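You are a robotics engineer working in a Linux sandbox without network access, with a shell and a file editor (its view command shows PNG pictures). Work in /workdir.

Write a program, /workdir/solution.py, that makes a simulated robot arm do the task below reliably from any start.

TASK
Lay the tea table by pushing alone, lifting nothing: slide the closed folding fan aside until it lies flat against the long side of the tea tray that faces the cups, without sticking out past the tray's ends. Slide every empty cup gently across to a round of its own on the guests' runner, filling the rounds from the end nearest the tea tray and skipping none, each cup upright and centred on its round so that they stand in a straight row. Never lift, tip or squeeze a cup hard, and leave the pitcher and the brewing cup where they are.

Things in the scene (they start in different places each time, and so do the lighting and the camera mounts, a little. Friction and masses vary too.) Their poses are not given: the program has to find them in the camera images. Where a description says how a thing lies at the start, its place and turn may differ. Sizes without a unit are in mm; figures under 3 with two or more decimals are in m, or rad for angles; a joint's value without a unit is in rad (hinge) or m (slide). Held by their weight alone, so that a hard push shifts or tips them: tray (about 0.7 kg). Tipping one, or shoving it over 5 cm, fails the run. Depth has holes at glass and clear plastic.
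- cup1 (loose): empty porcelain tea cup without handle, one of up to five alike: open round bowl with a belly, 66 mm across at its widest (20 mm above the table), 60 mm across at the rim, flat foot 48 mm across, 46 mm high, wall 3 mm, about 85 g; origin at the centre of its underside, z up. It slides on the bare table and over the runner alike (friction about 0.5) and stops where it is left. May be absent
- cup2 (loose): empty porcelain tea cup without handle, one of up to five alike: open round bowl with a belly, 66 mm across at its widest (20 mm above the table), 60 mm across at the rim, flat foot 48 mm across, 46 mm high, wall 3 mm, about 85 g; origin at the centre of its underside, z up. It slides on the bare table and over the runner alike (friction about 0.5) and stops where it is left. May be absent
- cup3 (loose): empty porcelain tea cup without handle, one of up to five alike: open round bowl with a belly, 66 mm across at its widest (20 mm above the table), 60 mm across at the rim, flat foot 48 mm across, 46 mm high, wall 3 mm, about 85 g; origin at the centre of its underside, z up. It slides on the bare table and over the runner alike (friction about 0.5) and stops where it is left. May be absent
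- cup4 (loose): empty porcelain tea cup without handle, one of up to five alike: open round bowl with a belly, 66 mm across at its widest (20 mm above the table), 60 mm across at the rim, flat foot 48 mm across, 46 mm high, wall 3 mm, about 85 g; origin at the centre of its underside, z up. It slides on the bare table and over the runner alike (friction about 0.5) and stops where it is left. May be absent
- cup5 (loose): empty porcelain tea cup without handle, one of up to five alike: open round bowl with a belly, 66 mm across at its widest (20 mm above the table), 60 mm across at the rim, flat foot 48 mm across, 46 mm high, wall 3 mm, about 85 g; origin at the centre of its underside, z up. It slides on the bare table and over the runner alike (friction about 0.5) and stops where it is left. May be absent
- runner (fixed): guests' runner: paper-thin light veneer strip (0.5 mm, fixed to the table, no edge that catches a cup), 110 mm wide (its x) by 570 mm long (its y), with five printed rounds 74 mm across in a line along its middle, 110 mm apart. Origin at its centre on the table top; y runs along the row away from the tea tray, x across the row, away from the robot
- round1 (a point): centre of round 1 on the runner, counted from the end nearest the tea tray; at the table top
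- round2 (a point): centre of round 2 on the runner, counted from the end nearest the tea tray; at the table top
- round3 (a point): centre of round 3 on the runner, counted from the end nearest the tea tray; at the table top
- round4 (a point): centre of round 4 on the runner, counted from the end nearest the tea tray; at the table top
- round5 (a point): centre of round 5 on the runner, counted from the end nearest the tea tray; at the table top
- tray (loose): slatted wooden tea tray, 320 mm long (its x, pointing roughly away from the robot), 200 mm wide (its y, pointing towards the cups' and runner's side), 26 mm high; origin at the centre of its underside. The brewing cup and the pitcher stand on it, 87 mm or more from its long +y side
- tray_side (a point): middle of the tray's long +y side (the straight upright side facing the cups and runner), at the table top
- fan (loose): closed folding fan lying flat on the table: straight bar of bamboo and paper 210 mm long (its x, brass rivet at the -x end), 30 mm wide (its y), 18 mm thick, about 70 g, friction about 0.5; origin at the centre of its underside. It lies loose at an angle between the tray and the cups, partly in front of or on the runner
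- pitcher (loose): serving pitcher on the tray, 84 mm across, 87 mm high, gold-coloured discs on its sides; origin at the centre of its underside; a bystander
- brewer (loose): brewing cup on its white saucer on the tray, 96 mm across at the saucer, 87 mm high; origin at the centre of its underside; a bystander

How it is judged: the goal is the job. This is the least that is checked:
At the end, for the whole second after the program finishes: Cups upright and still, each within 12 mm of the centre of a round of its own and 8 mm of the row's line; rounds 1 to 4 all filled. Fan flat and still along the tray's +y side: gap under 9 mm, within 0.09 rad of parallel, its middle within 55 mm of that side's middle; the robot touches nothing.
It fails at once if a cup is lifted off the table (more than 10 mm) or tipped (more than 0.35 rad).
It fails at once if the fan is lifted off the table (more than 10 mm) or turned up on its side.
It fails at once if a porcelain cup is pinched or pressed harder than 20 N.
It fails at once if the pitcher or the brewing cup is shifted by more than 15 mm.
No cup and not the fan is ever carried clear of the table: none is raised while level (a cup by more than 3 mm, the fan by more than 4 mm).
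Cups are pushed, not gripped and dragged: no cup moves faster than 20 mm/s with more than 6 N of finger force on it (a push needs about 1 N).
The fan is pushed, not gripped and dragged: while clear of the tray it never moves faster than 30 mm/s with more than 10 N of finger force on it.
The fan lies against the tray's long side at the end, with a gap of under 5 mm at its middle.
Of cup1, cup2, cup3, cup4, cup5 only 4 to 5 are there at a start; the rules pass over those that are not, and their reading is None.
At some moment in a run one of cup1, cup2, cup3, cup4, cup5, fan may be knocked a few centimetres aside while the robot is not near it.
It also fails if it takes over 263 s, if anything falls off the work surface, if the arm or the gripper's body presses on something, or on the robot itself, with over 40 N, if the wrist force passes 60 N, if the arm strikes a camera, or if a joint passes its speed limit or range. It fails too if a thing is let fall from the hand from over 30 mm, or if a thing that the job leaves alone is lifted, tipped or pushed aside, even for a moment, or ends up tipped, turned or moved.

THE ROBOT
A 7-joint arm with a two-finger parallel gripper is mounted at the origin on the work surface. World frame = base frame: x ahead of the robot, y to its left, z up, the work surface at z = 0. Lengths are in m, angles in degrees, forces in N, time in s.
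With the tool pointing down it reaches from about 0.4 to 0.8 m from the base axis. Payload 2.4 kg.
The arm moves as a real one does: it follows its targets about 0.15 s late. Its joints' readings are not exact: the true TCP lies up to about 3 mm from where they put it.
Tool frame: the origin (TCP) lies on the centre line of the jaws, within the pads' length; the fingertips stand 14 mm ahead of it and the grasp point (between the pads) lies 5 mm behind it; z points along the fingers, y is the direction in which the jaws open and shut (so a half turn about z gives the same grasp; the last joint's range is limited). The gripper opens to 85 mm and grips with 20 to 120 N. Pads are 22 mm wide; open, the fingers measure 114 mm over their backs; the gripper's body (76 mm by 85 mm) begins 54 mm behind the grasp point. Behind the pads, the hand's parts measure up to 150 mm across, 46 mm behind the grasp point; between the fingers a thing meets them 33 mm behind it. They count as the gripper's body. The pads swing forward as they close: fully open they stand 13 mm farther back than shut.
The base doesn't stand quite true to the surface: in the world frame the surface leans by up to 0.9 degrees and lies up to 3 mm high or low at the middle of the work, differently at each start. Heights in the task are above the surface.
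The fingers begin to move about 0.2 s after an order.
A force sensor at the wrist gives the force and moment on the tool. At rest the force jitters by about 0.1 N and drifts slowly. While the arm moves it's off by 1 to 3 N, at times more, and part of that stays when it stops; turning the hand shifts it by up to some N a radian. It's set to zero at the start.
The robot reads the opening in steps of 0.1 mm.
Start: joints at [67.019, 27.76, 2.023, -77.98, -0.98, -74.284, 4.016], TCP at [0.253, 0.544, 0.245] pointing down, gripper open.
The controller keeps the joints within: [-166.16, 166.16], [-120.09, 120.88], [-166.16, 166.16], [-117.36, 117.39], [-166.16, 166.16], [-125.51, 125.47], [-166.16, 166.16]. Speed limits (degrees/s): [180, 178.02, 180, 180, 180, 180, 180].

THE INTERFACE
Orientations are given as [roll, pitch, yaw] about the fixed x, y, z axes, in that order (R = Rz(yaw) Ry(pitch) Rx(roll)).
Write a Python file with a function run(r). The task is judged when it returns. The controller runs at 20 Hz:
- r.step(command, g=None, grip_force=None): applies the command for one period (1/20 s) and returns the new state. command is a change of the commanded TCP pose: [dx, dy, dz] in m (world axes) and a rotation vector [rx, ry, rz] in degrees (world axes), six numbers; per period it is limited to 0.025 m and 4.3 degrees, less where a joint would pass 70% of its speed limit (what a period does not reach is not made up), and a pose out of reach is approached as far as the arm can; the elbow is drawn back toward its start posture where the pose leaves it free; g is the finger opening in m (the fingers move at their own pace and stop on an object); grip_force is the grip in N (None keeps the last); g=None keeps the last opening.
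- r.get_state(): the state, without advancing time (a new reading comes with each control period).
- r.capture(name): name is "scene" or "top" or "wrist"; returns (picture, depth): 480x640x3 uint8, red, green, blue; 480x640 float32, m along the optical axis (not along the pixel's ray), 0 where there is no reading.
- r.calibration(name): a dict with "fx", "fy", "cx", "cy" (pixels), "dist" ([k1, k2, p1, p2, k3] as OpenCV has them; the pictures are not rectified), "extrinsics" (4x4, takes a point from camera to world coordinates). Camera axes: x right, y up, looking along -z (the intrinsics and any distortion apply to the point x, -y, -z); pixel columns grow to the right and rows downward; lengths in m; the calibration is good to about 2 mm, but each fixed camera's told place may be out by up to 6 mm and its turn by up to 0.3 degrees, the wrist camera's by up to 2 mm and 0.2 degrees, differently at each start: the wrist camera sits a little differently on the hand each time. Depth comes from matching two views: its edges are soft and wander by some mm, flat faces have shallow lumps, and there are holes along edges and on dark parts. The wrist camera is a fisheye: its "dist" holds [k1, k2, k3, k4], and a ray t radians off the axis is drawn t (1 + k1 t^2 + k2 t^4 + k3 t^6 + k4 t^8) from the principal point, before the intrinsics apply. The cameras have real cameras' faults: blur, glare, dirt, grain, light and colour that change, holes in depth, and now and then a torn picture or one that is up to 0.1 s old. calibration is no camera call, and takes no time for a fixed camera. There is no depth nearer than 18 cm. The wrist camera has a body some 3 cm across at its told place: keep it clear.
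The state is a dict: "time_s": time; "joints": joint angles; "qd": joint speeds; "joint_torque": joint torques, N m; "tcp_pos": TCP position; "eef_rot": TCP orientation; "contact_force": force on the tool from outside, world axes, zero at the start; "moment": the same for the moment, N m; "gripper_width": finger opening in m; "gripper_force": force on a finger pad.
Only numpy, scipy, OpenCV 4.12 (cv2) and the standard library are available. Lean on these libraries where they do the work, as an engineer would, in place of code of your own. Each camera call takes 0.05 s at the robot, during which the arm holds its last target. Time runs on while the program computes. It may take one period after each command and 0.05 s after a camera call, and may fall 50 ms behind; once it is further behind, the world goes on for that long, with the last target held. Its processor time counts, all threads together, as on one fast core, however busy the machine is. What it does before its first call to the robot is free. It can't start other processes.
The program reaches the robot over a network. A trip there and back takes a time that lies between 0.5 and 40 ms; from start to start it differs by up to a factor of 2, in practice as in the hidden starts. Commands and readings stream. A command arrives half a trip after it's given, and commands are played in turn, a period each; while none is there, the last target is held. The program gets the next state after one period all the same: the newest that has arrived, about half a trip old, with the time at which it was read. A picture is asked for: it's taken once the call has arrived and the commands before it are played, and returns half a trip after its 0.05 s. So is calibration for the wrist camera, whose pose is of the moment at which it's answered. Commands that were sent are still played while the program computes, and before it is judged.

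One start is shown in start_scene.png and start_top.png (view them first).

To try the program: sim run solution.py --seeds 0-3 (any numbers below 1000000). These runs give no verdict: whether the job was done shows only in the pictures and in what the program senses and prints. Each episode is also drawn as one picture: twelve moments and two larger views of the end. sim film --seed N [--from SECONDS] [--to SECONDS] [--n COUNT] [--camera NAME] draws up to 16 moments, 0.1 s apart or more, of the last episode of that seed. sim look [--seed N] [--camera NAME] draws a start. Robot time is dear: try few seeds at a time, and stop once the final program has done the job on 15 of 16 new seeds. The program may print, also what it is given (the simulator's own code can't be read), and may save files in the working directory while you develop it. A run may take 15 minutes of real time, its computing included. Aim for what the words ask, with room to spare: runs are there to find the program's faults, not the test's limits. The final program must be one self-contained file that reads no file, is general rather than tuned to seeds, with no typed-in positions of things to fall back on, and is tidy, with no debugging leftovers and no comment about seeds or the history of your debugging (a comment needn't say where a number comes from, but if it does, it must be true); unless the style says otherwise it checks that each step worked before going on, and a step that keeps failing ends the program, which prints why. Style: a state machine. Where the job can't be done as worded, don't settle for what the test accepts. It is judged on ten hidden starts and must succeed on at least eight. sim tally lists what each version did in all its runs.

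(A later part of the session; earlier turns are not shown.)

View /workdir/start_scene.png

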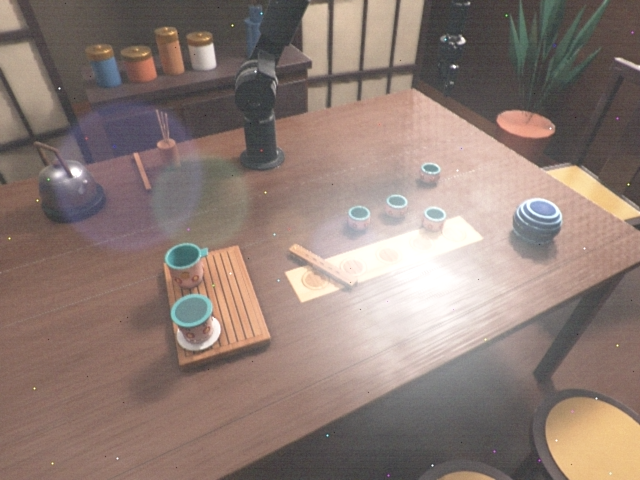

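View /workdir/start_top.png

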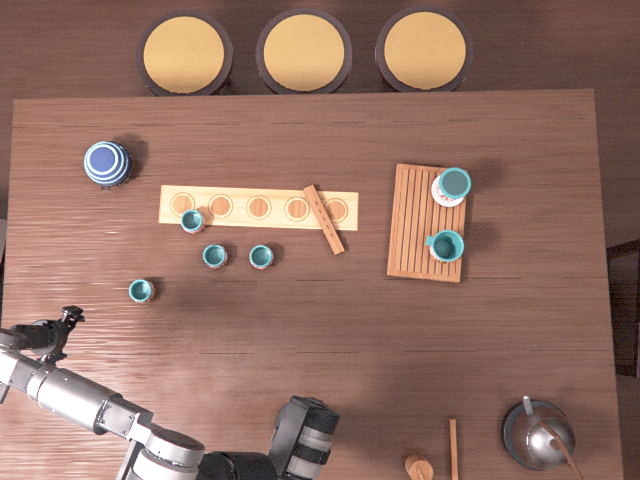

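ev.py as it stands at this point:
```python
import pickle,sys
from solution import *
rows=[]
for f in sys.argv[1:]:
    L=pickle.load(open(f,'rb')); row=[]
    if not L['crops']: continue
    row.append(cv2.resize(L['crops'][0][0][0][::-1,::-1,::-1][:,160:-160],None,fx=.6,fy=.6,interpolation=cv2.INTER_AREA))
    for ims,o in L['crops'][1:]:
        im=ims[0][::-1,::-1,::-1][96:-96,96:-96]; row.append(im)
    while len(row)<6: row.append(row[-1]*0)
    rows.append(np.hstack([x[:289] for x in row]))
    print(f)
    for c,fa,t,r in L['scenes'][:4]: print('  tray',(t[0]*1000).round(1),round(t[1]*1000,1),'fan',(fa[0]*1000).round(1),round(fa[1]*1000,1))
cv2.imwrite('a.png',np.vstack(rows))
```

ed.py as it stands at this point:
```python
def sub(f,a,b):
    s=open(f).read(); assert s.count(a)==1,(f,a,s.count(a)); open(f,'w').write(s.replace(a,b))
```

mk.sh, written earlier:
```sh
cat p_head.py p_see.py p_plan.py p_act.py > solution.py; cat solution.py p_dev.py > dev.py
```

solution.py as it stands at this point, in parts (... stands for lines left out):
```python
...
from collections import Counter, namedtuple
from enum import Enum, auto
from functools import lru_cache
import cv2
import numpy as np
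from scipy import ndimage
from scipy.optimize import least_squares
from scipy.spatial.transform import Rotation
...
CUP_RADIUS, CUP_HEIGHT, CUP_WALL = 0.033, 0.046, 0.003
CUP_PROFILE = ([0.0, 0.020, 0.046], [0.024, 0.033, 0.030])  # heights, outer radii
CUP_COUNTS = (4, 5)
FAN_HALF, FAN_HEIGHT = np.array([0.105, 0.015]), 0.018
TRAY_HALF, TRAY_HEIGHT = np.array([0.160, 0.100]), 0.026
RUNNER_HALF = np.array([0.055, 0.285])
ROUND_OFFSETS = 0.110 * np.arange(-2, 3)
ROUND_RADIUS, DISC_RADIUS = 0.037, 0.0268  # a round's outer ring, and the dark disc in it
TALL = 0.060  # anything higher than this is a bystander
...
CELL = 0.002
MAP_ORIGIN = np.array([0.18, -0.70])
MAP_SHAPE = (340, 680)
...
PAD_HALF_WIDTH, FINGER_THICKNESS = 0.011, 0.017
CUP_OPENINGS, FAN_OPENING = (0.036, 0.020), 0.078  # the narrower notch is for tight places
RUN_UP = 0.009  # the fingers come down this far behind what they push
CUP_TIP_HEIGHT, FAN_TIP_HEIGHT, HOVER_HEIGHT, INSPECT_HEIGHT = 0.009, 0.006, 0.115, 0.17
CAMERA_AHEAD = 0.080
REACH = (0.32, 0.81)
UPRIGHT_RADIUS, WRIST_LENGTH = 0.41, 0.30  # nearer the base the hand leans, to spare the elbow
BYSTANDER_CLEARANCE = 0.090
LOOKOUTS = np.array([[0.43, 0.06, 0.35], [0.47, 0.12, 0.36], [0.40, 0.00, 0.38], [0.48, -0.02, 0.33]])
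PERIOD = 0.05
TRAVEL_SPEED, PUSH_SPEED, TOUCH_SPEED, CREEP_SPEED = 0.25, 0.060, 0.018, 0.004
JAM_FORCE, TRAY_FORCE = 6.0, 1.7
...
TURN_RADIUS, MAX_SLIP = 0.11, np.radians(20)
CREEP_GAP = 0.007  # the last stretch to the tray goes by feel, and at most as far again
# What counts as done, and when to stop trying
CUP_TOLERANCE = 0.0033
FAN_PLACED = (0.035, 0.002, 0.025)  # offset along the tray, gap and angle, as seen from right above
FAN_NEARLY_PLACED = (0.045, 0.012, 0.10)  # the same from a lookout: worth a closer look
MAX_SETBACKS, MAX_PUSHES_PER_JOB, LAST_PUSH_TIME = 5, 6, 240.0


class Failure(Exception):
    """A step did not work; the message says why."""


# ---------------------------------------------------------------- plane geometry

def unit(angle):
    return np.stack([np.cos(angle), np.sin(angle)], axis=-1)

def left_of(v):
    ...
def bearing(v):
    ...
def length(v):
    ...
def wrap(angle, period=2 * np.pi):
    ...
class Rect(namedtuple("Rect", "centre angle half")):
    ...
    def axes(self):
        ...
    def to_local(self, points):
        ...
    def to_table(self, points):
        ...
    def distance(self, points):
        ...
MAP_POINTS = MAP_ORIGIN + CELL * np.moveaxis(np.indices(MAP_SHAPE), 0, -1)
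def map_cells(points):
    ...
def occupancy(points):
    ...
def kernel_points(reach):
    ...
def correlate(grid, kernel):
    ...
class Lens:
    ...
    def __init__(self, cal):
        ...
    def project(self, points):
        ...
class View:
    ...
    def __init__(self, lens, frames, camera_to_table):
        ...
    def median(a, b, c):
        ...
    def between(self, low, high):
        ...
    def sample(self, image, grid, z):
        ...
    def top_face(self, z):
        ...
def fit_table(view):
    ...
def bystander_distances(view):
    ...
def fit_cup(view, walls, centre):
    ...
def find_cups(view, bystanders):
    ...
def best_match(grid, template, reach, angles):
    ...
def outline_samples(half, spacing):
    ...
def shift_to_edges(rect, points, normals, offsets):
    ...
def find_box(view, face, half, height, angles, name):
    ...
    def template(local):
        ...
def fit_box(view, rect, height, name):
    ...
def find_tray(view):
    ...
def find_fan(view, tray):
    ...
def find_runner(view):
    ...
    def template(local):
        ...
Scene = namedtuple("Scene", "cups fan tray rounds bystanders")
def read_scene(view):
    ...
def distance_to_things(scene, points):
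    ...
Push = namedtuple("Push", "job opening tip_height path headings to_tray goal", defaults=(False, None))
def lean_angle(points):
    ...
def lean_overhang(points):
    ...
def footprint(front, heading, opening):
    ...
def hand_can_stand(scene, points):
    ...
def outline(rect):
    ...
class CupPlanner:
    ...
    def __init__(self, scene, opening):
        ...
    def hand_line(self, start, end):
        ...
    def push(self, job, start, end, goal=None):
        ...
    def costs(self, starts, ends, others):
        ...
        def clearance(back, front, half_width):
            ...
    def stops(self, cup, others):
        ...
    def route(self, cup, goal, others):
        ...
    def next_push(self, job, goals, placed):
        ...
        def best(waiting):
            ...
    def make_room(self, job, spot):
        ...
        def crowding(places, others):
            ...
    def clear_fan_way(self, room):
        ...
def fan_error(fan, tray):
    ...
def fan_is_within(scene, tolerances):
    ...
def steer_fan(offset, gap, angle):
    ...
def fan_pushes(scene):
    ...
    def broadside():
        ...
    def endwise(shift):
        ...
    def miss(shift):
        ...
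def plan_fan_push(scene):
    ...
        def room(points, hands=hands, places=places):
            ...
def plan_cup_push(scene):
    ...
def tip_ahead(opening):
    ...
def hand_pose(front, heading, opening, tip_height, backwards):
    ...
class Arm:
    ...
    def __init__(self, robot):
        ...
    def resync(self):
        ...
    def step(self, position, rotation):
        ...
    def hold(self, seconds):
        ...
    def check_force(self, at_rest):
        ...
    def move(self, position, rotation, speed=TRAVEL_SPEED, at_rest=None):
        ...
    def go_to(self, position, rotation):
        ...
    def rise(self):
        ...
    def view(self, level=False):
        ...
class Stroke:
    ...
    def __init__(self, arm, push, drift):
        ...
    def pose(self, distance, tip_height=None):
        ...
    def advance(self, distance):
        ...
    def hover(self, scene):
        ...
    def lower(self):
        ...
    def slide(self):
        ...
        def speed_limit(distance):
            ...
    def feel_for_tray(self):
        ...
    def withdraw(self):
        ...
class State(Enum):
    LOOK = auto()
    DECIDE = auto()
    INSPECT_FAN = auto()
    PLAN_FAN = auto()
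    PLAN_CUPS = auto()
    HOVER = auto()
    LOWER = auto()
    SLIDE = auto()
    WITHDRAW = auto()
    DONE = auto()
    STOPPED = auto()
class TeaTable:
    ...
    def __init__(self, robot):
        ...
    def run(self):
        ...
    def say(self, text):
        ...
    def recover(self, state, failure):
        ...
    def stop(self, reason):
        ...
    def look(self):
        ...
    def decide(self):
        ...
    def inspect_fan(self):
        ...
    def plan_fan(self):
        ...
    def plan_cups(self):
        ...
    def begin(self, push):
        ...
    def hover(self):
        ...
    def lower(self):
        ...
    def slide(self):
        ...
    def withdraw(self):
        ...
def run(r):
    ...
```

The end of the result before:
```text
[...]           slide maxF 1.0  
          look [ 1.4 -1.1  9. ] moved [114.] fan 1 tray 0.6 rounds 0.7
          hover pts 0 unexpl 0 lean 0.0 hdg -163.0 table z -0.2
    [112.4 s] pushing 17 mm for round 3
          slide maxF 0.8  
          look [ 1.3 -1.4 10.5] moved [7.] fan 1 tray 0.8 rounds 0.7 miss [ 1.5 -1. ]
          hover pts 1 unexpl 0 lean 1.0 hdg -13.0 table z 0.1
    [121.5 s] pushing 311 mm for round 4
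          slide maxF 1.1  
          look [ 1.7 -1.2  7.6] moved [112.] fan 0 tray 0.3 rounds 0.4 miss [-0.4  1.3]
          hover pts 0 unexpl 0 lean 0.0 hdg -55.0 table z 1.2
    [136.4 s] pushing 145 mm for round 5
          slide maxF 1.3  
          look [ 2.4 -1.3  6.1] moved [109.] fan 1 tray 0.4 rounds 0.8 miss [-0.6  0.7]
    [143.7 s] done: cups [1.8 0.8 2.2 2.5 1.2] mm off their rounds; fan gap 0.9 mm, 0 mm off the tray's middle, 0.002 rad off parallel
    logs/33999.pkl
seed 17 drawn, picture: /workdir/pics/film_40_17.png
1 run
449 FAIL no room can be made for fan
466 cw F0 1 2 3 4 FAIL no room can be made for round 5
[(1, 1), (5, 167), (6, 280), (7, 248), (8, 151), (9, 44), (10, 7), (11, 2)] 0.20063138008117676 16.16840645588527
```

```bash
cd /workdir; sim film --seed 16 --from 46.5 --to 51 --n 9 --camera wrist; python3 ev.py logs/* >/dev/null; ls -t pics | head -1; cp pics/$(ls -t pics | head -1) c.png
```

View /workdir/c.png

View /workdir/a.png

```bash
cd /workdir; cat p_head.py p_act.py; awk 'length>115' solution.py
```

```text
picture: /workdir/pics/part_0_16.png
part_0_16.png
```

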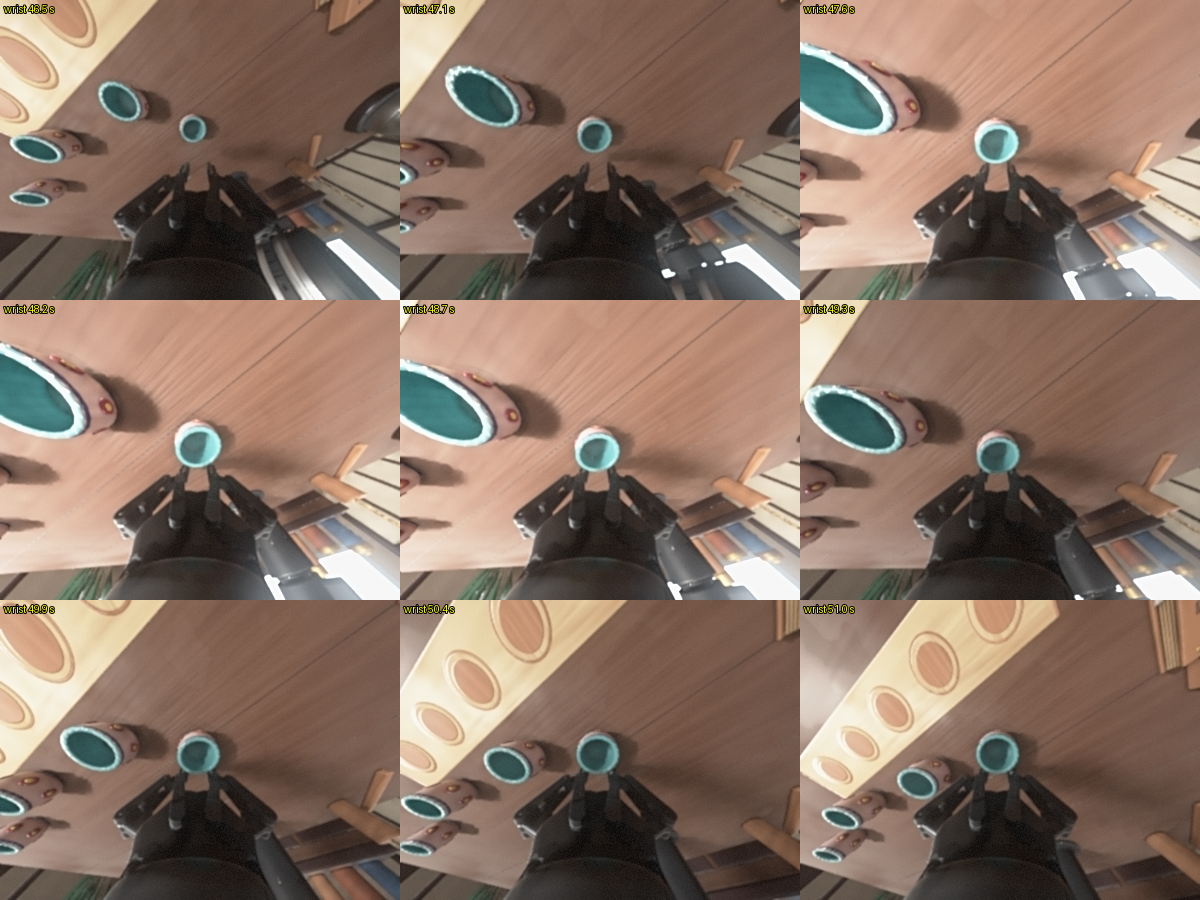

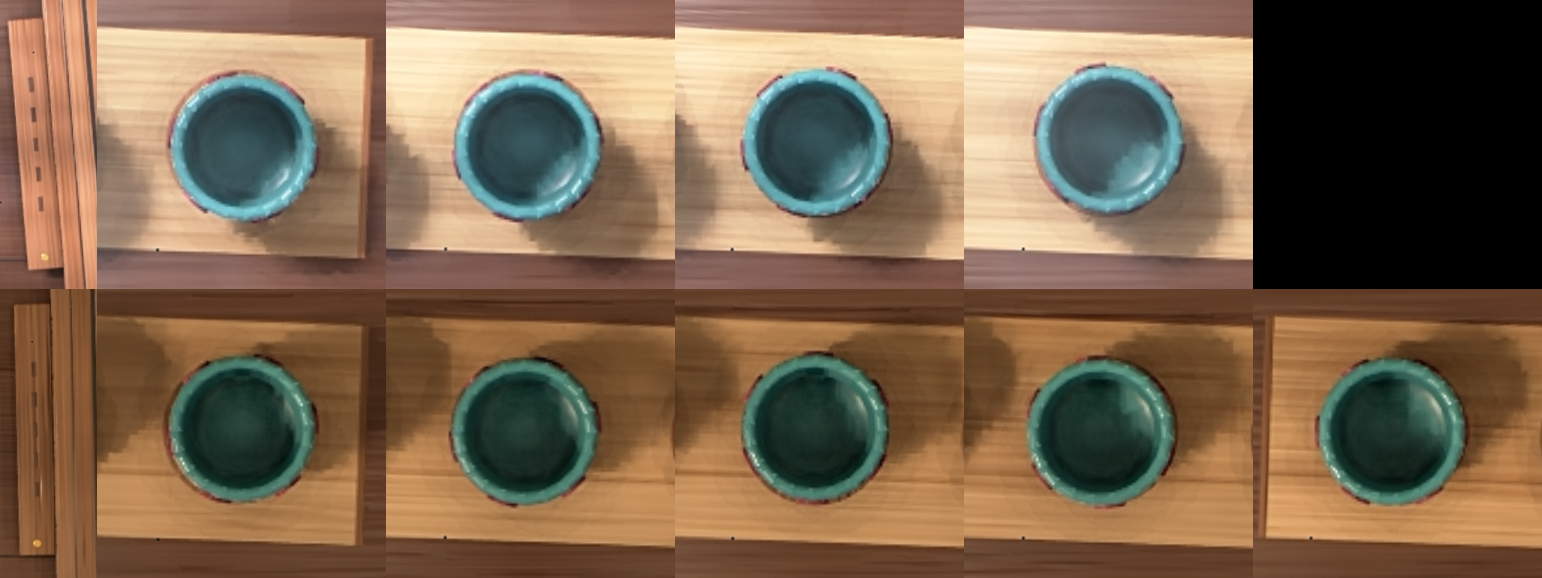

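```text
"""Lay the tea table by pushing: the fan against the tray, the cups onto the runner's rounds.

A state machine repeats look -> decide -> one push. Each look is taken with the wrist camera from
above the work, so every push is checked by the next look, and a knocked thing is put right.
Cups ride in the notch between the half-open fingers; the fan is pushed with the fingers spread.
All geometry is in the table frame: the world frame, levelled onto the measured table top.
"""
from collections import Counter, namedtuple
from enum import Enum, auto
from functools import lru_cache

import cv2
import numpy as np
from scipy import ndimage
from scipy.optimize import least_squares
from scipy.spatial.transform import Rotation

# Things (m)
CUP_RADIUS, CUP_HEIGHT, CUP_WALL = 0.033, 0.046, 0.003
CUP_PROFILE = ([0.0, 0.020, 0.046], [0.024, 0.033, 0.030])  # heights, outer radii
CUP_COUNTS = (4, 5)
FAN_HALF, FAN_HEIGHT = np.array([0.105, 0.015]), 0.018
TRAY_HALF, TRAY_HEIGHT = np.array([0.160, 0.100]), 0.026
RUNNER_HALF = np.array([0.055, 0.285])
ROUND_OFFSETS = 0.110 * np.arange(-2, 3)
ROUND_RADIUS, DISC_RADIUS = 0.037, 0.0268  # a round's outer ring, and the dark disc in it
TALL = 0.060  # anything higher than this is a bystander

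# Top-down map of the work area: rows run along x, columns along y
CELL = 0.002
MAP_ORIGIN = np.array([0.18, -0.70])
MAP_SHAPE = (340, 680)

# Hand and arm (m, s, N)
PAD_HALF_WIDTH, FINGER_THICKNESS = 0.011, 0.017
CUP_OPENINGS, FAN_OPENING = (0.036, 0.020), 0.078  # the narrower notch is for tight places
RUN_UP = 0.009  # the fingers come down this far behind what they push
CUP_TIP_HEIGHT, FAN_TIP_HEIGHT, HOVER_HEIGHT, INSPECT_HEIGHT = 0.009, 0.006, 0.115, 0.17
CAMERA_AHEAD = 0.080
REACH = (0.32, 0.81)
UPRIGHT_RADIUS, WRIST_LENGTH = 0.41, 0.30  # nearer the base the hand leans, to spare the elbow
BYSTANDER_CLEARANCE = 0.090
LOOKOUTS = np.array([[0.43, 0.06, 0.35], [0.47, 0.12, 0.36], [0.40, 0.00, 0.38], [0.48, -0.02, 0.33]])
PERIOD = 0.05
TRAVEL_SPEED, PUSH_SPEED, TOUCH_SPEED, CREEP_SPEED = 0.25, 0.060, 0.018, 0.004
JAM_FORCE, TRAY_FORCE = 6.0, 1.7

# Fan steering
TURN_RADIUS, MAX_SLIP = 0.11, np.radians(20)
CREEP_GAP = 0.007  # the last stretch to the tray goes by feel, and at most as far again

# What counts as done, and when to stop trying
CUP_TOLERANCE = 0.0033
FAN_PLACED = (0.035, 0.002, 0.025)  # offset along the tray, gap and angle, as seen from right above
FAN_NEARLY_PLACED = (0.045, 0.012, 0.10)  # the same from a lookout: worth a closer look
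MAX_SETBACKS, MAX_PUSHES_PER_JOB, LAST_PUSH_TIME = 5, 6, 240.0



# ---------------------------------------------------------------- motion

def tip_ahead(opening):
    """How far the fingertips stand ahead of the TCP: they swing back as the fingers open."""
    return np.interp(opening, [0, 0.036, 0.050, 0.070, 0.085], [0.014, 0.013, 0.011, 0.0065, 0.001])


def hand_pose(front, heading, opening, tip_height, backwards):
    """TCP position and rotation that put the finger fronts at a point, the lowest corner at tip_height."""
    lean = Rotation.from_rotvec(np.r_[left_of(front) / length(front) * lean_angle(front), 0])
    rotation = lean * Rotation.from_euler("xz", [np.pi, heading + np.pi * backwards])
    tip = tip_ahead(opening)
    corners = [[x * PAD_HALF_WIDTH, y * (opening / 2 + 0.010), tip] for x in (-1, 1) for y in (-1, 1)]
    contact = rotation.apply([-PAD_HALF_WIDTH if backwards else PAD_HALF_WIDTH, 0, tip - 0.010])
    return np.r_[front - contact[:2], tip_height - rotation.apply(corners)[:, 2].min()], rotation


class Arm:
    """Moves the hand through table-frame poses and takes the wrist camera's views."""

    def __init__(self, robot):
        self.robot = robot
        self.state = robot.get_state()
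        self.lens = Lens(robot.calibration("wrist"))
        self.to_table = np.eye(4)
        self.opening = None
        self.resync()

    def resync(self):
        """At rest: count further moves from the pose that the arm reports."""
        self.position = self.to_table[:3, :3] @ self.state["tcp_pos"] + self.to_table[:3, 3]
        self.rotation = (Rotation.from_matrix(self.to_table[:3, :3])
                         * Rotation.from_euler("xyz", self.state["eef_rot"], degrees=True))

    def step(self, position, rotation):
        turn = (rotation * self.rotation.inv()).as_rotvec(degrees=True)
        command = np.array([position - self.position, turn]) @ self.to_table[:3, :3]
        self.state = self.robot.step(command.ravel(), self.opening)
        self.position, self.rotation = position, rotation

    def hold(self, seconds):
        """Stand still; returns the force on the hand at the end of that time."""
        forces = []
        for _ in range(round(seconds / PERIOD)):
            self.step(self.position, self.rotation)
            forces.append(self.state["contact_force"])
        return np.mean(forces[-3:], axis=0)

    def check_force(self, at_rest):
        if at_rest is not None and length(self.state["contact_force"] - at_rest) > JAM_FORCE:
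            raise Failure("the hand met resistance")

    def move(self, position, rotation, speed=TRAVEL_SPEED, at_rest=None):
        """A smooth straight move; given the force at rest, it stops at an obstacle."""
        start, start_rotation = self.position, self.rotation
        # Turning by Euler yaw, not the shortest way, keeps the last joint within its range.
        angles = [(r * Rotation.from_euler("x", np.pi)).as_euler("xyz") for r in (start_rotation, rotation)]
        seconds = max(length(position - start) / speed, length(angles[1] - angles[0]) / np.radians(48), 0.3)
        for t in np.linspace(0, 1, int(seconds / PERIOD) + 2)[1:]:
            share = t * t * (3 - 2 * t)
            turned = Rotation.from_euler("xyz", angles[0] + share * (angles[1] - angles[0]))
            self.step(start + share * (position - start), turned * Rotation.from_euler("x", np.pi))
            self.check_force(at_rest)

    def go_to(self, position, rotation):
        """Move, come to rest, and check that the hand has arrived."""
        for _ in range(3):
            self.move(position, rotation)
            self.hold(0.35)
            self.resync()
            if length(self.position - position) < 0.004 and (rotation * self.rotation.inv()).magnitude() < 0.01:
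                return
        raise Failure("the arm does not reach its pose")

    def rise(self):
        if self.position[2] < HOVER_HEIGHT:
            self.move(np.r_[self.position[:2], HOVER_HEIGHT], self.rotation, 0.12)

    def view(self, level=False):
        """Look with the wrist camera; if asked, level the table frame on what it sees."""
        frames = [self.robot.capture("wrist") for _ in range(3)]
        camera = np.asarray(self.robot.calibration("wrist")["extrinsics"])
        if level:
            self.to_table = fit_table(View(self.lens, frames, camera))
            self.resync()
        return View(self.lens, frames, self.to_table @ camera)


class Stroke:
    """Carries out one planned push."""

    def __init__(self, arm, push, drift):
        self.arm, self.push = arm, push
        self.path = push.path - drift
        self.travel = np.r_[0, np.cumsum(length(np.diff(self.path, axis=0)))]
        middle = len(self.path) // 2
        self.backwards = abs(wrap(push.headings[middle] - 0.5 * bearing(self.path[middle]))) > np.radians(110)
        self.done = 0.0
        self.at_rest = None

    def pose(self, distance, tip_height=None):
        """The hand's pose some way along the path, which goes on straight beyond its ends."""
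        heading = np.interp(distance, self.travel, self.push.headings)
        front = np.array([np.interp(distance, self.travel, c) for c in self.path.T])
        front += (distance - np.clip(distance, 0, self.travel[-1])) * unit(heading)
        return hand_pose(front, heading, self.push.opening, tip_height or self.push.tip_height, self.backwards)

    def advance(self, distance):
        self.done += distance
        self.arm.step(*self.pose(self.done))
        self.arm.check_force(self.at_rest)

    def hover(self, scene):
        """Go above the start; check that the fingers have room and that the scene is still as planned."""
        self.arm.opening = self.push.opening
        self.arm.go_to(*self.pose(0, HOVER_HEIGHT))
        if abs(self.arm.state["gripper_width"] - self.push.opening) > 0.003:
            raise Failure("the fingers are not at their opening")
        landing = footprint(self.push.path[0], self.push.headings[0], self.push.opening)
        raised = self.arm.view().between(0.014, TALL)[:, :2]
        if np.sum(landing.distance(raised) < -0.001) > 30:
            raise Failure("something stands where the fingers would come down")
        nearby = raised[landing.distance(raised) < 0.10]
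        if np.sum(distance_to_things(scene, nearby) > 0.012) > 250:
            raise Failure("something has moved since the last look")

    def lower(self):
        self.at_rest = self.arm.hold(0.15)
        self.arm.move(*self.pose(0, CUP_HEIGHT + 0.012), 0.12, self.at_rest)
        self.arm.move(*self.pose(0), 0.05, self.at_rest)
        self.at_rest = self.arm.hold(0.3)

    def slide(self):
        """Meet the thing slowly, push it along the path, and slow down to a stop."""
        def speed_limit(distance):
            return np.sqrt(2 * 0.08 * max(distance, 0))

        while self.done < self.travel[-1] - 1e-6:
            left = self.travel[-1] - self.done
            speed = min(PUSH_SPEED, TOUCH_SPEED + speed_limit(self.done - 2 * RUN_UP), speed_limit(left / 2))
            self.advance(min(speed * PERIOD, left))
        self.arm.hold(0.3)

    def feel_for_tray(self):
        """Creep on until the fan meets the tray and the force rises."""
        forward = unit(self.push.headings[-1])
        free = self.arm.hold(0.15)[:2] @ forward
        while self.done < self.travel[-1] + 2 * CREEP_GAP:
            self.advance(CREEP_SPEED * PERIOD)
            if free - self.arm.state["contact_force"][:2] @ forward > TRAY_FORCE:
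                return

    def withdraw(self):
        """Back away from the thing, then rise."""
        if self.done > 0:
            position, rotation = self.pose(self.done)
            heading = np.interp(self.done, self.travel, self.push.headings)
            position = position - np.r_[0.006 * unit(heading), 0]
            self.arm.step(self.arm.position + 0.2 * (position - self.arm.position), rotation)
            self.arm.move(position, rotation, 0.03)
        self.arm.rise()


# ---------------------------------------------------------------- the state machine

class State(Enum):
    LOOK = auto()
    DECIDE = auto()
    INSPECT_FAN = auto()
    PLAN_FAN = auto()
    PLAN_CUPS = auto()
    HOVER = auto()
    LOWER = auto()
    SLIDE = auto()
    WITHDRAW = auto()
    DONE = auto()
    STOPPED = auto()


class TeaTable:
    """Each state's method does its step and returns the next state, or raises Failure."""

    def __init__(self, robot):
        self.arm = Arm(robot)
        self.scene = self.stroke = None
        self.cup_count = min(CUP_COUNTS)
        self.drift = np.zeros(2)  # where cups end up, relative to where the hand was sent
        self.aimed_at = None  # the round that the last push was meant to fill
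        self.placed_fan = self.fan_reading = None  # once confirmed: seen from the lookout, and from above
        self.lookout = self.setbacks = 0
        self.pushes = Counter()

    def run(self):
        state = State.LOOK
        while state not in (State.DONE, State.STOPPED):
            try:
                state = getattr(self, state.name.lower())()
            except Failure as failure:
                state = self.recover(state, failure)

    def say(self, text):
        print(f"[{self.arm.state['time_s']:5.1f} s] {text}")

    def recover(self, state, failure):
        self.setbacks += 1
        self.aimed_at = None
        self.say(f"{state.name} failed: {failure}")
        if state in (State.LOWER, State.SLIDE):
            self.stroke.withdraw()
        if state in (State.LOOK, State.PLAN_FAN, State.PLAN_CUPS):
            self.lookout = (self.lookout + 1) % len(LOOKOUTS)
        if self.setbacks >= MAX_SETBACKS:
            return self.stop(f"{self.setbacks} failures without a push in between, the last: {failure}")
        return State.LOOK

    def stop(self, reason):
        self.say(f"STOPPED, the table is not laid: {reason}")
        return State.STOPPED

    def look(self):
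        self.arm.opening = 0.0
        self.arm.go_to(LOOKOUTS[self.lookout], Rotation.from_euler("x", np.pi))
        scene = read_scene(self.arm.view(level=True))
        if not self.cup_count <= len(scene.cups) <= max(CUP_COUNTS):
            raise Failure(f"{len(scene.cups)} cups are seen")
        self.scene, self.cup_count = scene, len(scene.cups)
        if self.aimed_at is not None:
            miss = min(scene.cups - self.aimed_at, key=length)
            if length(miss) < 0.008:
                self.drift = np.clip(self.drift + 0.6 * miss, -0.005, 0.005)
            self.aimed_at = None
        return State.DECIDE

    def decide(self):
        fan, placed = self.scene.fan, self.placed_fan
        if (placed is not None and length(fan.centre - placed.centre) < 0.003
                and abs(wrap(fan.angle - placed.angle, np.pi)) < 0.025):
            return State.PLAN_CUPS
        self.placed_fan = None
        if self.arm.state["time_s"] > LAST_PUSH_TIME:
            return self.stop("no time left for the fan")
        return State.INSPECT_FAN if fan_is_within(self.scene, FAN_NEARLY_PLACED) else State.PLAN_FAN

    def inspect_fan(self):
        """Measure the fan against the tray from right above it."""
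        fan, tray = self.scene.fan, self.scene.tray
        above = tray.to_table([0, TRAY_HALF[1] + 4 * FAN_HALF[1] + CAMERA_AHEAD])
        self.arm.go_to(np.r_[above, INSPECT_HEIGHT], Rotation.from_euler("xz", [np.pi, tray.angle - np.pi / 2]))
        view = self.arm.view()
        self.scene = self.scene._replace(fan=fit_box(view, fan, FAN_HEIGHT, "fan"),
                                         tray=fit_box(view, tray, TRAY_HEIGHT, "tray"))
        if not fan_is_within(self.scene, FAN_PLACED):
            return State.PLAN_FAN
        self.placed_fan, self.fan_reading = fan, fan_error(self.scene.fan, self.scene.tray)
        return State.LOOK

    def plan_fan(self):
        return self.begin(plan_fan_push(self.scene))

    def plan_cups(self):
        push = plan_cup_push(self.scene)
        if push is not None:
            return self.begin(push)
        offset, gap, angle = self.fan_reading
        misses = length(self.scene.rounds[:self.cup_count, None] - self.scene.cups).min(axis=1)
        self.say(f"done: cups {np.round(1000 * misses, 1)} mm off their rounds; fan gap {1000 * gap:.1f} mm, "
                 f"{1000 * offset:.0f} mm off the tray's middle, {angle:.3f} rad off parallel")
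        return State.DONE

    def begin(self, push):
        if self.arm.state["time_s"] > LAST_PUSH_TIME:
            return self.stop(f"no time left for {push.job}")
        if self.pushes[push.job] >= MAX_PUSHES_PER_JOB:
            return self.stop(f"{push.job} is still not right after {MAX_PUSHES_PER_JOB} pushes")
        self.stroke = Stroke(self.arm, push, self.drift)
        return State.HOVER

    def hover(self):
        self.stroke.hover(self.scene)
        return State.LOWER

    def lower(self):
        self.stroke.lower()
        return State.SLIDE

    def slide(self):
        push = self.stroke.push
        self.say(f"pushing {1000 * self.stroke.travel[-1]:.0f} mm for {push.job}")
        self.pushes[push.job] += 1
        self.stroke.slide()
        if push.to_tray:
            self.stroke.feel_for_tray()
        self.aimed_at, self.setbacks = push.goal, 0
        return State.WITHDRAW

    def withdraw(self):
        self.stroke.withdraw()
        return State.LOOK


def run(r):
    cv2.setNumThreads(1)
    TeaTable(r).run()
```

```bash
cd /workdir; python3 - <<'E'
from ed import sub
sub('p_head.py',"CUP_TIP_HEIGHT, FAN_TIP_HEIGHT, HOVER_HEIGHT, INSPECT_HEIGHT = 0.009, 0.006, 0.115, 0.17\nCAMERA_AHEAD = 0.080\n","CUP_TIP_HEIGHT, FAN_TIP_HEIGHT, HOVER_HEIGHT = 0.009, 0.006, 0.115\nINSPECT_HEIGHT, INSPECT_STANDOFF = 0.17, 0.14  # the hand's place, off the tray's side, to check the fan\n")
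sub('p_head.py',"5, 6, 240.0\n\n","5, 8, 240.0\n")
sub('p_head.py',"LOOKOUTS = ","# Hand positions to look from; the next one is taken when a look leads nowhere\nLOOKOUTS = ")
sub('p_see.py',"\nclass Failure","\n\nclass Failure")
sub('p_act.py',"4 * FAN_HALF[1] + CAMERA_AHEAD","INSPECT_STANDOFF")
sub('p_act.py',"            self.arm.step(self.arm.position + 0.2 *","            # A quick first step takes the load off at once.\n            self.arm.step(self.arm.position + 0.2 *")
sub('p_act.py',"""        self.scene, self.cup_count = scene, len(scene.cups)
""","""        if self.scene is not None:
            moved = np.sum(length(scene.cups[:, None] - self.scene.cups).min(axis=1) > 0.003)
            self.say(f"looked: {moved} of {len(scene.cups)} cups in a new place, "
                     f"fan moved {1000 * length(scene.fan.centre - self.scene.fan.centre):.0f} mm")
        self.scene, self.cup_count = scene, len(scene.cups)
""")
sub('p_act.py','''mm for {push.job}")''','''mm for {push.job}, fingers {1000 * push.opening:.0f} mm apart")''')
sub('p_act.py','''self.say(f"pushing {1000 * self.stroke.travel[-1]:.0f} mm for {push.job}, fingers {1000 * push.opening:.0f} mm apart")''','''self.say(f"{push.job}: pushing {'a cup' if push.opening in CUP_OPENINGS else 'the fan'} "
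                 f"{1000 * self.stroke.travel[-1]:.0f} mm")''')
E
sh mk.sh; python3 -m pyflakes solution.py 2>&1 | head; python3 t_plan.py | grep -c FAIL; sed -n '/^# -* planning/,/^# -* motion/p' solution.py; sim run solution.py --seeds 100-103
```

```text
0
# ---------------------------------------------------------------- planning

# path: the middle of the fingers' front faces, from where they come down; headings: the way they
# face along it; to_tray: go on by feel at the end; goal: the round that a cup should end on.
Push = namedtuple("Push", "job opening tip_height path headings to_tray goal", defaults=(False, None))


def lean_angle(points):
    return np.arcsin(np.clip((UPRIGHT_RADIUS - length(points)) / WRIST_LENGTH, 0, 1))


def lean_overhang(points):
    """How far leaning fingers stand out at the height of a cup's rim."""
    return 0.025 * np.tan(lean_angle(points))


def footprint(front, heading, opening):
    """The part of the table that the fingers, and the links between them, cover."""
    half = np.array([PAD_HALF_WIDTH + 0.002, opening / 2 + FINGER_THICKNESS])
    return Rect(front - half[0] * unit(heading), heading, half)


def hand_can_stand(scene, points):
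    radius = length(points)
    return ((radius > REACH[0]) & (radius < REACH[1])
            & (scene.bystanders[map_cells(points)] > BYSTANDER_CLEARANCE))


def outline(rect):
    corners = rect.half * np.array([[1, 1], [1, -1], [-1, -1], [-1, 1]])
    return rect.to_table(np.r_[outline_samples(rect.half, 0.012)[0], corners])


class CupPlanner:
    """Finds straight pushes that clear everything else. Costs are roughly seconds."""

    def __init__(self, scene, opening):
        self.scene, self.opening = scene, opening
        self.notch = np.sqrt(CUP_RADIUS ** 2 - (opening / 2) ** 2)  # finger fronts to the cup's centre
        directions = unit(scene.fan.angle + np.radians(np.arange(0, 360, 6)))
        self.steps = (np.arange(0.04, 0.32, 0.03)[:, None, None] * directions).reshape(-1, 2)
        tray_outline = outline(scene.tray)
        self.edges = np.r_[outline(scene.fan), tray_outline[scene.tray.to_local(tray_outline)[:, 1] > 0]]

    def hand_line(self, start, end):
        """Where the finger fronts come down and where they stop, and their direction."""
        direction = unit(bearing(end - start))
        first = start - (self.notch + RUN_UP) * direction
        return first - lean_overhang(first)[..., None] * direction, end - self.notch * direction, direction

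    def push(self, job, start, end, goal=None):
        first, last, direction = self.hand_line(start, end)
        return Push(job, self.opening, CUP_TIP_HEIGHT, np.array([first, last]),
                    np.full(2, bearing(direction)), goal=goal)

    def costs(self, starts, ends, others):
        """The cost of pushing a cup from each start to each end; infinite where it cannot be done."""
        starts, ends = np.broadcast_arrays(np.atleast_2d(starts), np.atleast_2d(ends))
        first, last, direction = self.hand_line(starts, ends)
        obstacles = np.r_[others, self.edges]
        radii = np.r_[np.full(len(others), CUP_RADIUS), np.zeros(len(self.edges))]
        along = direction @ obstacles.T - np.sum(direction * first, axis=1)[:, None]
        aside = np.abs(left_of(direction) @ obstacles.T - np.sum(left_of(direction) * first, axis=1)[:, None])

        def clearance(back, front, half_width):
            beyond = np.maximum(np.maximum(back - along, along - front), 0)
            return np.hypot(beyond, np.maximum(aside - half_width, 0)) - radii

        half_length, half_width = footprint(0, 0.0, self.opening).half
        lead, stroke = length(starts - first)[:, None], length(last - first)[:, None]
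        landing = clearance(-2 * half_length, 0, half_width).min(axis=1) - lean_overhang(first)
        passing = clearance(0, stroke, half_width).min(axis=1)
        cup_before = clearance(lead, lead, 0) - CUP_RADIUS
        cup_during = clearance(lead, stroke + self.notch, 0) - CUP_RADIUS
        closing_in = np.where(cup_during < cup_before - 0.0005, cup_during, np.inf).min(axis=1)
        possible = ((landing > 0.0055) & (passing > 0.003)
                    & (closing_in > np.minimum(0.005, cup_before.min(axis=1) - 0.001))
                    & hand_can_stand(self.scene, first) & hand_can_stand(self.scene, last))
        tightness = sum(np.clip(1 - room / 0.016, 0, 1) for room in (landing, passing, closing_in))
        cost = 8 + stroke[:, 0] / PUSH_SPEED + 8 * tightness + 25 * lean_angle(first) + 25 * lean_angle(last)
        return np.where(possible, cost, np.inf)

    def stops(self, cup, others):
        """Places one push away where a cup may wait in good view, and what it costs to get there."""
        places = cup + self.steps
        runner_ends = self.scene.rounds[[0, -1]]
        places = places[(places[:, 0] > 0.35) & (length(places) > 0.43) & (length(places) < 0.74)
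                        & (places[:, 0] < runner_ends[:, 0].max() + 0.06)
                        & (places[:, 1] > runner_ends[:, 1].min() - 0.06)
                        & (places[:, 1] < runner_ends[:, 1].max() + 0.20)]
        costs = self.costs(cup, places, others)
        return places[np.isfinite(costs)], costs[np.isfinite(costs)]

    def route(self, cup, goal, others):
        """The cost of the best way to the goal in one or two pushes, and where its first push ends."""
        best = (self.costs(cup, goal, others)[0], goal)
        if best[0] > 20 and length(others - goal).min(initial=1) > 2 * CUP_RADIUS:
            places, costs = self.stops(cup, others)
            costs = costs + self.costs(places, goal, others)
            if costs.min(initial=np.inf) < best[0]:
                best = (costs.min(), places[costs.argmin()])
        return best

    def next_push(self, job, goals, placed):
        """The first push of the cheapest way to fill the goals in order; None if the first is cut off."""
        cups = self.scene.cups
        loose = frozenset(range(len(cups))) - set(placed)

        @lru_cache(maxsize=None)
        def best(waiting):
            if not waiting:
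                return 0.0, None, None
            done, options = len(goals) - len(waiting), []
            for cup in waiting:
                others = np.r_[cups[[*(waiting - {cup}), *placed]], goals[:done]]
                cost, end = self.route(cups[cup], goals[done], others)
                if np.isinf(cost):
                    cost, end = (40.0 if done else np.inf), None
                options.append((cost + best(waiting - {cup})[0], cup, end))
            return min(options, key=lambda option: option[0])

        _, cup, end = best(loose)
        if end is None:
            return None
        return self.push(job, cups[cup], end, end if np.array_equal(end, goals[0]) else None)

    def make_room(self, job, spot):
        """The last resort: move one cup so that the crowd thins out, most of all around the spot."""
        def crowding(places, others):
            return np.clip(0.105 - length(places[..., None, :] - others), 0, None).sum(axis=-1)

        best = (-0.005, None, None)
        for cup, start in enumerate(self.scene.cups):
            others = np.delete(self.scene.cups, cup, axis=0)
            places, costs = self.stops(start, others)
            avoid = np.r_[others, [spot, spot]]
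            change = crowding(places, avoid) - crowding(start, avoid) + 0.001 * (costs - 10)
            if change.min(initial=0) < best[0]:
                best = (change.min(), start, places[change.argmin()])
        if best[1] is None:
            raise Failure(f"no room can be made for {job}")
        return self.push(job, best[1], best[2])

    def clear_fan_way(self, room):
        """Move a cup out of the fan's way; room(points) is the clearance a cup has there."""
        best = (np.inf, None, None)
        blockers = room(self.scene.cups) < 0
        for cup, start in enumerate(self.scene.cups):
            places, costs = self.stops(start, np.delete(self.scene.cups, cup, axis=0))
            nearest_round = length(places[:, None] - self.scene.rounds[:len(self.scene.cups)]).min(axis=1)
            costs = np.where(room(places) > 0.008, costs + 10 * nearest_round, np.inf)
            if blockers[cup] and costs.min(initial=np.inf) < best[0]:
                best = (costs.min(), start, places[costs.argmin()])
        return None if best[1] is None else self.push("fan", best[1], best[2])


def fan_error(fan, tray):
    """The fan's offset along the tray's side, its gap at the middle, and its angle to that side."""
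    offset, out = tray.to_local(fan.centre)
    return offset, out - TRAY_HALF[1] - FAN_HALF[1], wrap(fan.angle - tray.angle, np.pi)


def fan_is_within(scene, tolerances):
    offset, gap, angle = fan_error(scene.fan, scene.tray)
    return (np.array([abs(offset), gap, abs(angle)]) < tolerances).all()


def steer_fan(offset, gap, angle):
    """Rows of (offset, gap, angle) leading to the tray, in moves that keep the fan on both fingers."""
    if gap <= CREEP_GAP:
        return np.array([(offset, CREEP_GAP, 0.0)])
    step, track = 0.002, [(offset, gap, angle)]
    while gap > CREEP_GAP:
        left = gap - CREEP_GAP
        course = np.clip(1.5 * np.arctan2(-offset, left + 0.005), -1.0, 1.0)
        limit = left / TURN_RADIUS
        wanted = np.clip(course - np.clip(course, -MAX_SLIP / 2, MAX_SLIP / 2), -limit, limit)
        turn = step * max(1 / TURN_RADIUS, abs(angle) / max(left, 5 * step))
        angle += np.clip(wanted - angle, -turn, turn)
        course = angle + np.clip(course - angle, -MAX_SLIP, MAX_SLIP)
        offset, gap = offset + step * np.sin(course), gap - step * np.cos(course)
        track.append((offset, gap, angle))
    return np.array(track)


def fan_pushes(scene):
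    """Possible pushes on the fan, best first, each with the places the fan passes through."""
    fan, tray = scene.fan, scene.tray
    offset, gap, angle = fan_error(fan, tray)
    axis = unit(tray.angle + angle)

    def broadside():
        track = steer_fan(offset, gap, angle)
        centres = tray.to_table(track[:, :2] + [0, TRAY_HALF[1] + FAN_HALF[1]])
        headings = tray.angle + track[:, 2] - np.pi / 2
        path = centres - FAN_HALF[1] * unit(headings)
        path, headings = np.r_[[path[0] - RUN_UP * unit(headings[0])], path], np.r_[headings[0], headings]
        places = [Rect(c, tray.angle + a, FAN_HALF) for c, a in zip(centres[::3], track[::3, 2])]
        return Push("fan", FAN_OPENING, FAN_TIP_HEIGHT, path, headings, to_tray=True), places

    def endwise(shift):
        direction = np.sign(shift) * axis
        end = fan.centre - FAN_HALF[0] * direction
        # Beside the tray the fingers stand a little off the fan's middle.
        beside = tray.to_local(end)[1] - TRAY_HALF[1]
        end = end + np.clip(FINGER_THICKNESS + 0.004 - beside, 0, 0.007) * tray.axes[1]
        travel = np.linspace(-RUN_UP - lean_overhang(end), abs(shift), 12)[:, None] * direction
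        places = [fan._replace(centre=fan.centre + move) for move in travel[1:]]
        return Push("fan", 0.0, FAN_TIP_HEIGHT, end + travel, np.full(12, bearing(direction))), places

    def miss(shift):
        """How far off the tray's middle the fan would arrive after sliding along itself first."""
        gap_after = gap + shift * np.sin(angle)
        if shift * np.sin(angle) < -0.003 and gap_after < FAN_HALF[0] * abs(np.sin(angle)):
            return np.inf
        return abs(steer_fan(offset + shift * np.cos(angle), gap_after, angle)[-1, 0])

    if miss(0.0) < FAN_PLACED[0] - 0.008:
        return [broadside()]
    shift = min(np.r_[np.arange(-0.16, -0.015, 0.005), np.arange(0.02, 0.165, 0.005)],
                key=lambda s: miss(s) + 0.15 * abs(s))
    return [endwise(shift), broadside()] if gap > CREEP_GAP else [endwise(shift)]


def plan_fan_push(scene):
    """A push on the fan or, if a cup stands in its way, on that cup."""
    blocked = []
    for push, places in fan_pushes(scene):
        hands = [footprint(p, h, push.opening) for p, h in zip(push.path, push.headings)]
        if not hand_can_stand(scene, push.path).all() or hands[0].distance(outline(scene.tray)).min() < 0.002:
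            continue

        def room(points, hands=hands, places=places):
            landing = hands[0].distance(points) - 0.007 - lean_overhang(hands[0].centre)
            passing = [rect.distance(points) - 0.002 for rect in hands[1::3] + places[2:]]
            return np.min([landing, *passing], axis=0) - CUP_RADIUS

        if (room(scene.cups) >= 0).all():
            return push
        blocked.append(room)
    if not blocked:
        raise Failure("the hand cannot get behind the fan")
    for room in blocked:
        for opening in CUP_OPENINGS:
            planner = CupPlanner(scene, opening)
            push = planner.clear_fan_way(room)
            if push is not None:
                return push
    return planner.make_room("fan", scene.cups[room(scene.cups).argmin()])


def plan_cup_push(scene):
    """The next push on a cup, or None when each one is centred on its round."""
    distances = length(scene.rounds[:len(scene.cups), None] - scene.cups)
    filled = {k: row.argmin() for k, row in enumerate(distances) if row.min() < CUP_TOLERANCE}
    open_rounds = [k for k in range(len(scene.cups)) if k not in filled]
    if not open_rounds:
        return None
    job, placed = f"round {open_rounds[0] + 1}", list(filled.values())
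    for opening in CUP_OPENINGS:
        planner = CupPlanner(scene, opening)
        push = planner.next_push(job, scene.rounds[open_rounds], placed)
        if push is not None:
            return push
    return planner.make_room(job, scene.rounds[open_rounds[0]])


# ---------------------------------------------------------------- motion
seed 100: ran (136.59 s, 8.31 s of it while the program computed)
  peaks (forces smoothed over 0.04 s; joint_speed as a share of its limit): {'wrist_N': 3.92, 'joint_speed': 0.55}
  printed:
    [  8.1 s] fan: pushing the fan 124 mm
    [ 17.1 s] looked: 0 of 5 cups in a new place, fan moved 106 mm
    [ 24.7 s] fan: pushing the fan 39 mm
    [ 30.3 s] looked: 0 of 5 cups in a new place, fan moved 34 mm
    [ 36.4 s] fan: pushing the fan 13 mm
    [ 43.2 s] looked: 0 of 5 cups in a new place, fan moved 15 mm
    [ 48.6 s] looked: 0 of 5 cups in a new place, fan moved 4 mm
    [ 52.9 s] round 1: pushing a cup 195 mm
    [ 60.7 s] looked: 1 of 5 cups in a new place, fan moved 0 mm
    [ 65.4 s] round 1: pushing a cup 13 mm
    [ 69.4 s] looked: 0 of 5 cups in a new place, fan moved 1 mm
    [ 74.0 s] round 2: pushing a cup 301 mm
    [ 83.4 s] looked: 1 of 5 cups in a new place, fan moved 1 mm
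    [ 88.4 s] round 3: pushing a cup 109 mm
    [ 95.0 s] looked: 1 of 5 cups in a new place, fan moved 0 mm
    [ 99.6 s] round 3: pushing a cup 320 mm
    [109.4 s] looked: 1 of 5 cups in a new place, fan moved 1 mm
    [114.1 s] round 4: pushing a cup 103 mm
    [120.6 s] looked: 1 of 5 cups in a new place, fan moved 1 mm
    [125.7 s] round 5: pushing a cup 228 mm
    [134.3 s] looked: 1 of 5 cups in a new place, fan moved 0 mm
    [134.3 s] done: cups [2.5 0.7 0.5 2.5 2.1] mm off their rounds; fan gap -0.3 mm, 0 mm off the tray's middle, 0.001 rad off parallel
seed 101: ran (107.58 s, 6.83 s of it while the program computed)
  peaks (forces smoothed over 0.04 s; joint_speed as a share of its limit): {'wrist_N': 3.05, 'joint_speed': 0.51}
  printed:
    [  7.0 s] fan: pushing a cup 109 mm
    [ 13.2 s] looked: 1 of 4 cups in a new place, fan moved 0 mm
    [ 18.8 s] fan: pushing the fan 281 mm
    [ 30.5 s] looked: 1 of 4 cups in a new place, fan moved 280 mm
    [ 36.1 s] looked: 0 of 4 cups in a new place, fan moved 4 mm
    [ 41.2 s] round 1: pushing a cup 244 mm
    [ 50.2 s] looked: 1 of 4 cups in a new place, fan moved 1 mm
    [ 55.1 s] round 2: pushing a cup 49 mm
    [ 60.6 s] looked: 1 of 4 cups in a new place, fan moved 1 mm
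    [ 65.4 s] round 2: pushing a cup 409 mm
    [ 76.8 s] looked: 1 of 4 cups in a new place, fan moved 1 mm
    [ 82.0 s] round 3: pushing a cup 424 mm
    [ 93.5 s] looked: 1 of 4 cups in a new place, fan moved 0 mm
    [ 98.8 s] round 4: pushing a cup 119 mm
    [105.4 s] looked: 1 of 4 cups in a new place, fan moved 1 mm
    [105.4 s] done: cups [0.7 0.3 0.3 1.5] mm off their rounds; fan gap -0.4 mm, 0 mm off the tray's middle, -0.001 rad off parallel
seed 102: ran (80.78 s, 5.02 s of it while the program computed)
  peaks (forces smoothed over 0.04 s; joint_speed as a share of its limit): {'wrist_N': 3.59, 'joint_speed': 0.47}
  printed:
    [  8.7 s] fan: pushing the fan 167 mm
    [ 18.3 s] looked: 1 of 4 cups in a new place, fan moved 161 mm
    [ 24.0 s] looked: 0 of 4 cups in a new place, fan moved 1 mm
    [ 28.8 s] round 1: pushing a cup 318 mm
    [ 38.7 s] looked: 1 of 4 cups in a new place, fan moved 0 mm
    [ 43.8 s] round 2: pushing a cup 230 mm
    [ 52.5 s] looked: 1 of 4 cups in a new place, fan moved 0 mm
    [ 57.2 s] round 3: pushing a cup 325 mm
    [ 67.1 s] looked: 1 of 4 cups in a new place, fan moved 0 mm
    [ 71.7 s] round 4: pushing a cup 140 mm
    [ 78.6 s] looked: 1 of 4 cups in a new place, fan moved 1 mm
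    [ 78.6 s] done: cups [1.3 1.  0.5 1.2] mm off their rounds; fan gap -0.3 mm, -3 mm off the tray's middle, -0.000 rad off parallel
seed 103: ran (88.93 s, 5.59 s of it while the program computed)
  peaks (forces smoothed over 0.04 s; joint_speed as a share of its limit): {'wrist_N': 3.41, 'joint_speed': 0.41}
  printed:
    [  7.9 s] fan: pushing the fan 158 mm
    [ 16.9 s] looked: 0 of 4 cups in a new place, fan moved 155 mm
    [ 22.2 s] looked: 1 of 4 cups in a new place, fan moved 5 mm
    [ 26.5 s] round 1: pushing a cup 259 mm
    [ 35.5 s] looked: 1 of 4 cups in a new place, fan moved 1 mm
    [ 40.4 s] round 1: pushing a cup 13 mm
    [ 44.6 s] looked: 0 of 4 cups in a new place, fan moved 0 mm
    [ 49.1 s] round 2: pushing a cup 337 mm
    [ 59.2 s] looked: 1 of 4 cups in a new place, fan moved 0 mm
    [ 63.9 s] round 3: pushing a cup 216 mm
    [ 72.1 s] looked: 1 of 4 cups in a new place, fan moved 0 mm
    [ 77.1 s] round 4: pushing a cup 289 mm
    [ 86.6 s] looked: 1 of 4 cups in a new place, fan moved 1 mm
    [ 86.6 s] done: cups [2.6 0.6 0.4 0.3] mm off their rounds; fan gap 0.0 mm, -1 mm off the tray's middle, 0.002 rad off parallel
seed 100 drawn, picture: /workdir/pics/film_44_100.png
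seed 101 drawn, picture: /workdir/pics/film_44_101.png
seed 102 drawn, picture: /workdir/pics/film_44_102.png
seed 103 drawn, picture: /workdir/pics/film_44_103.png
4 run
```

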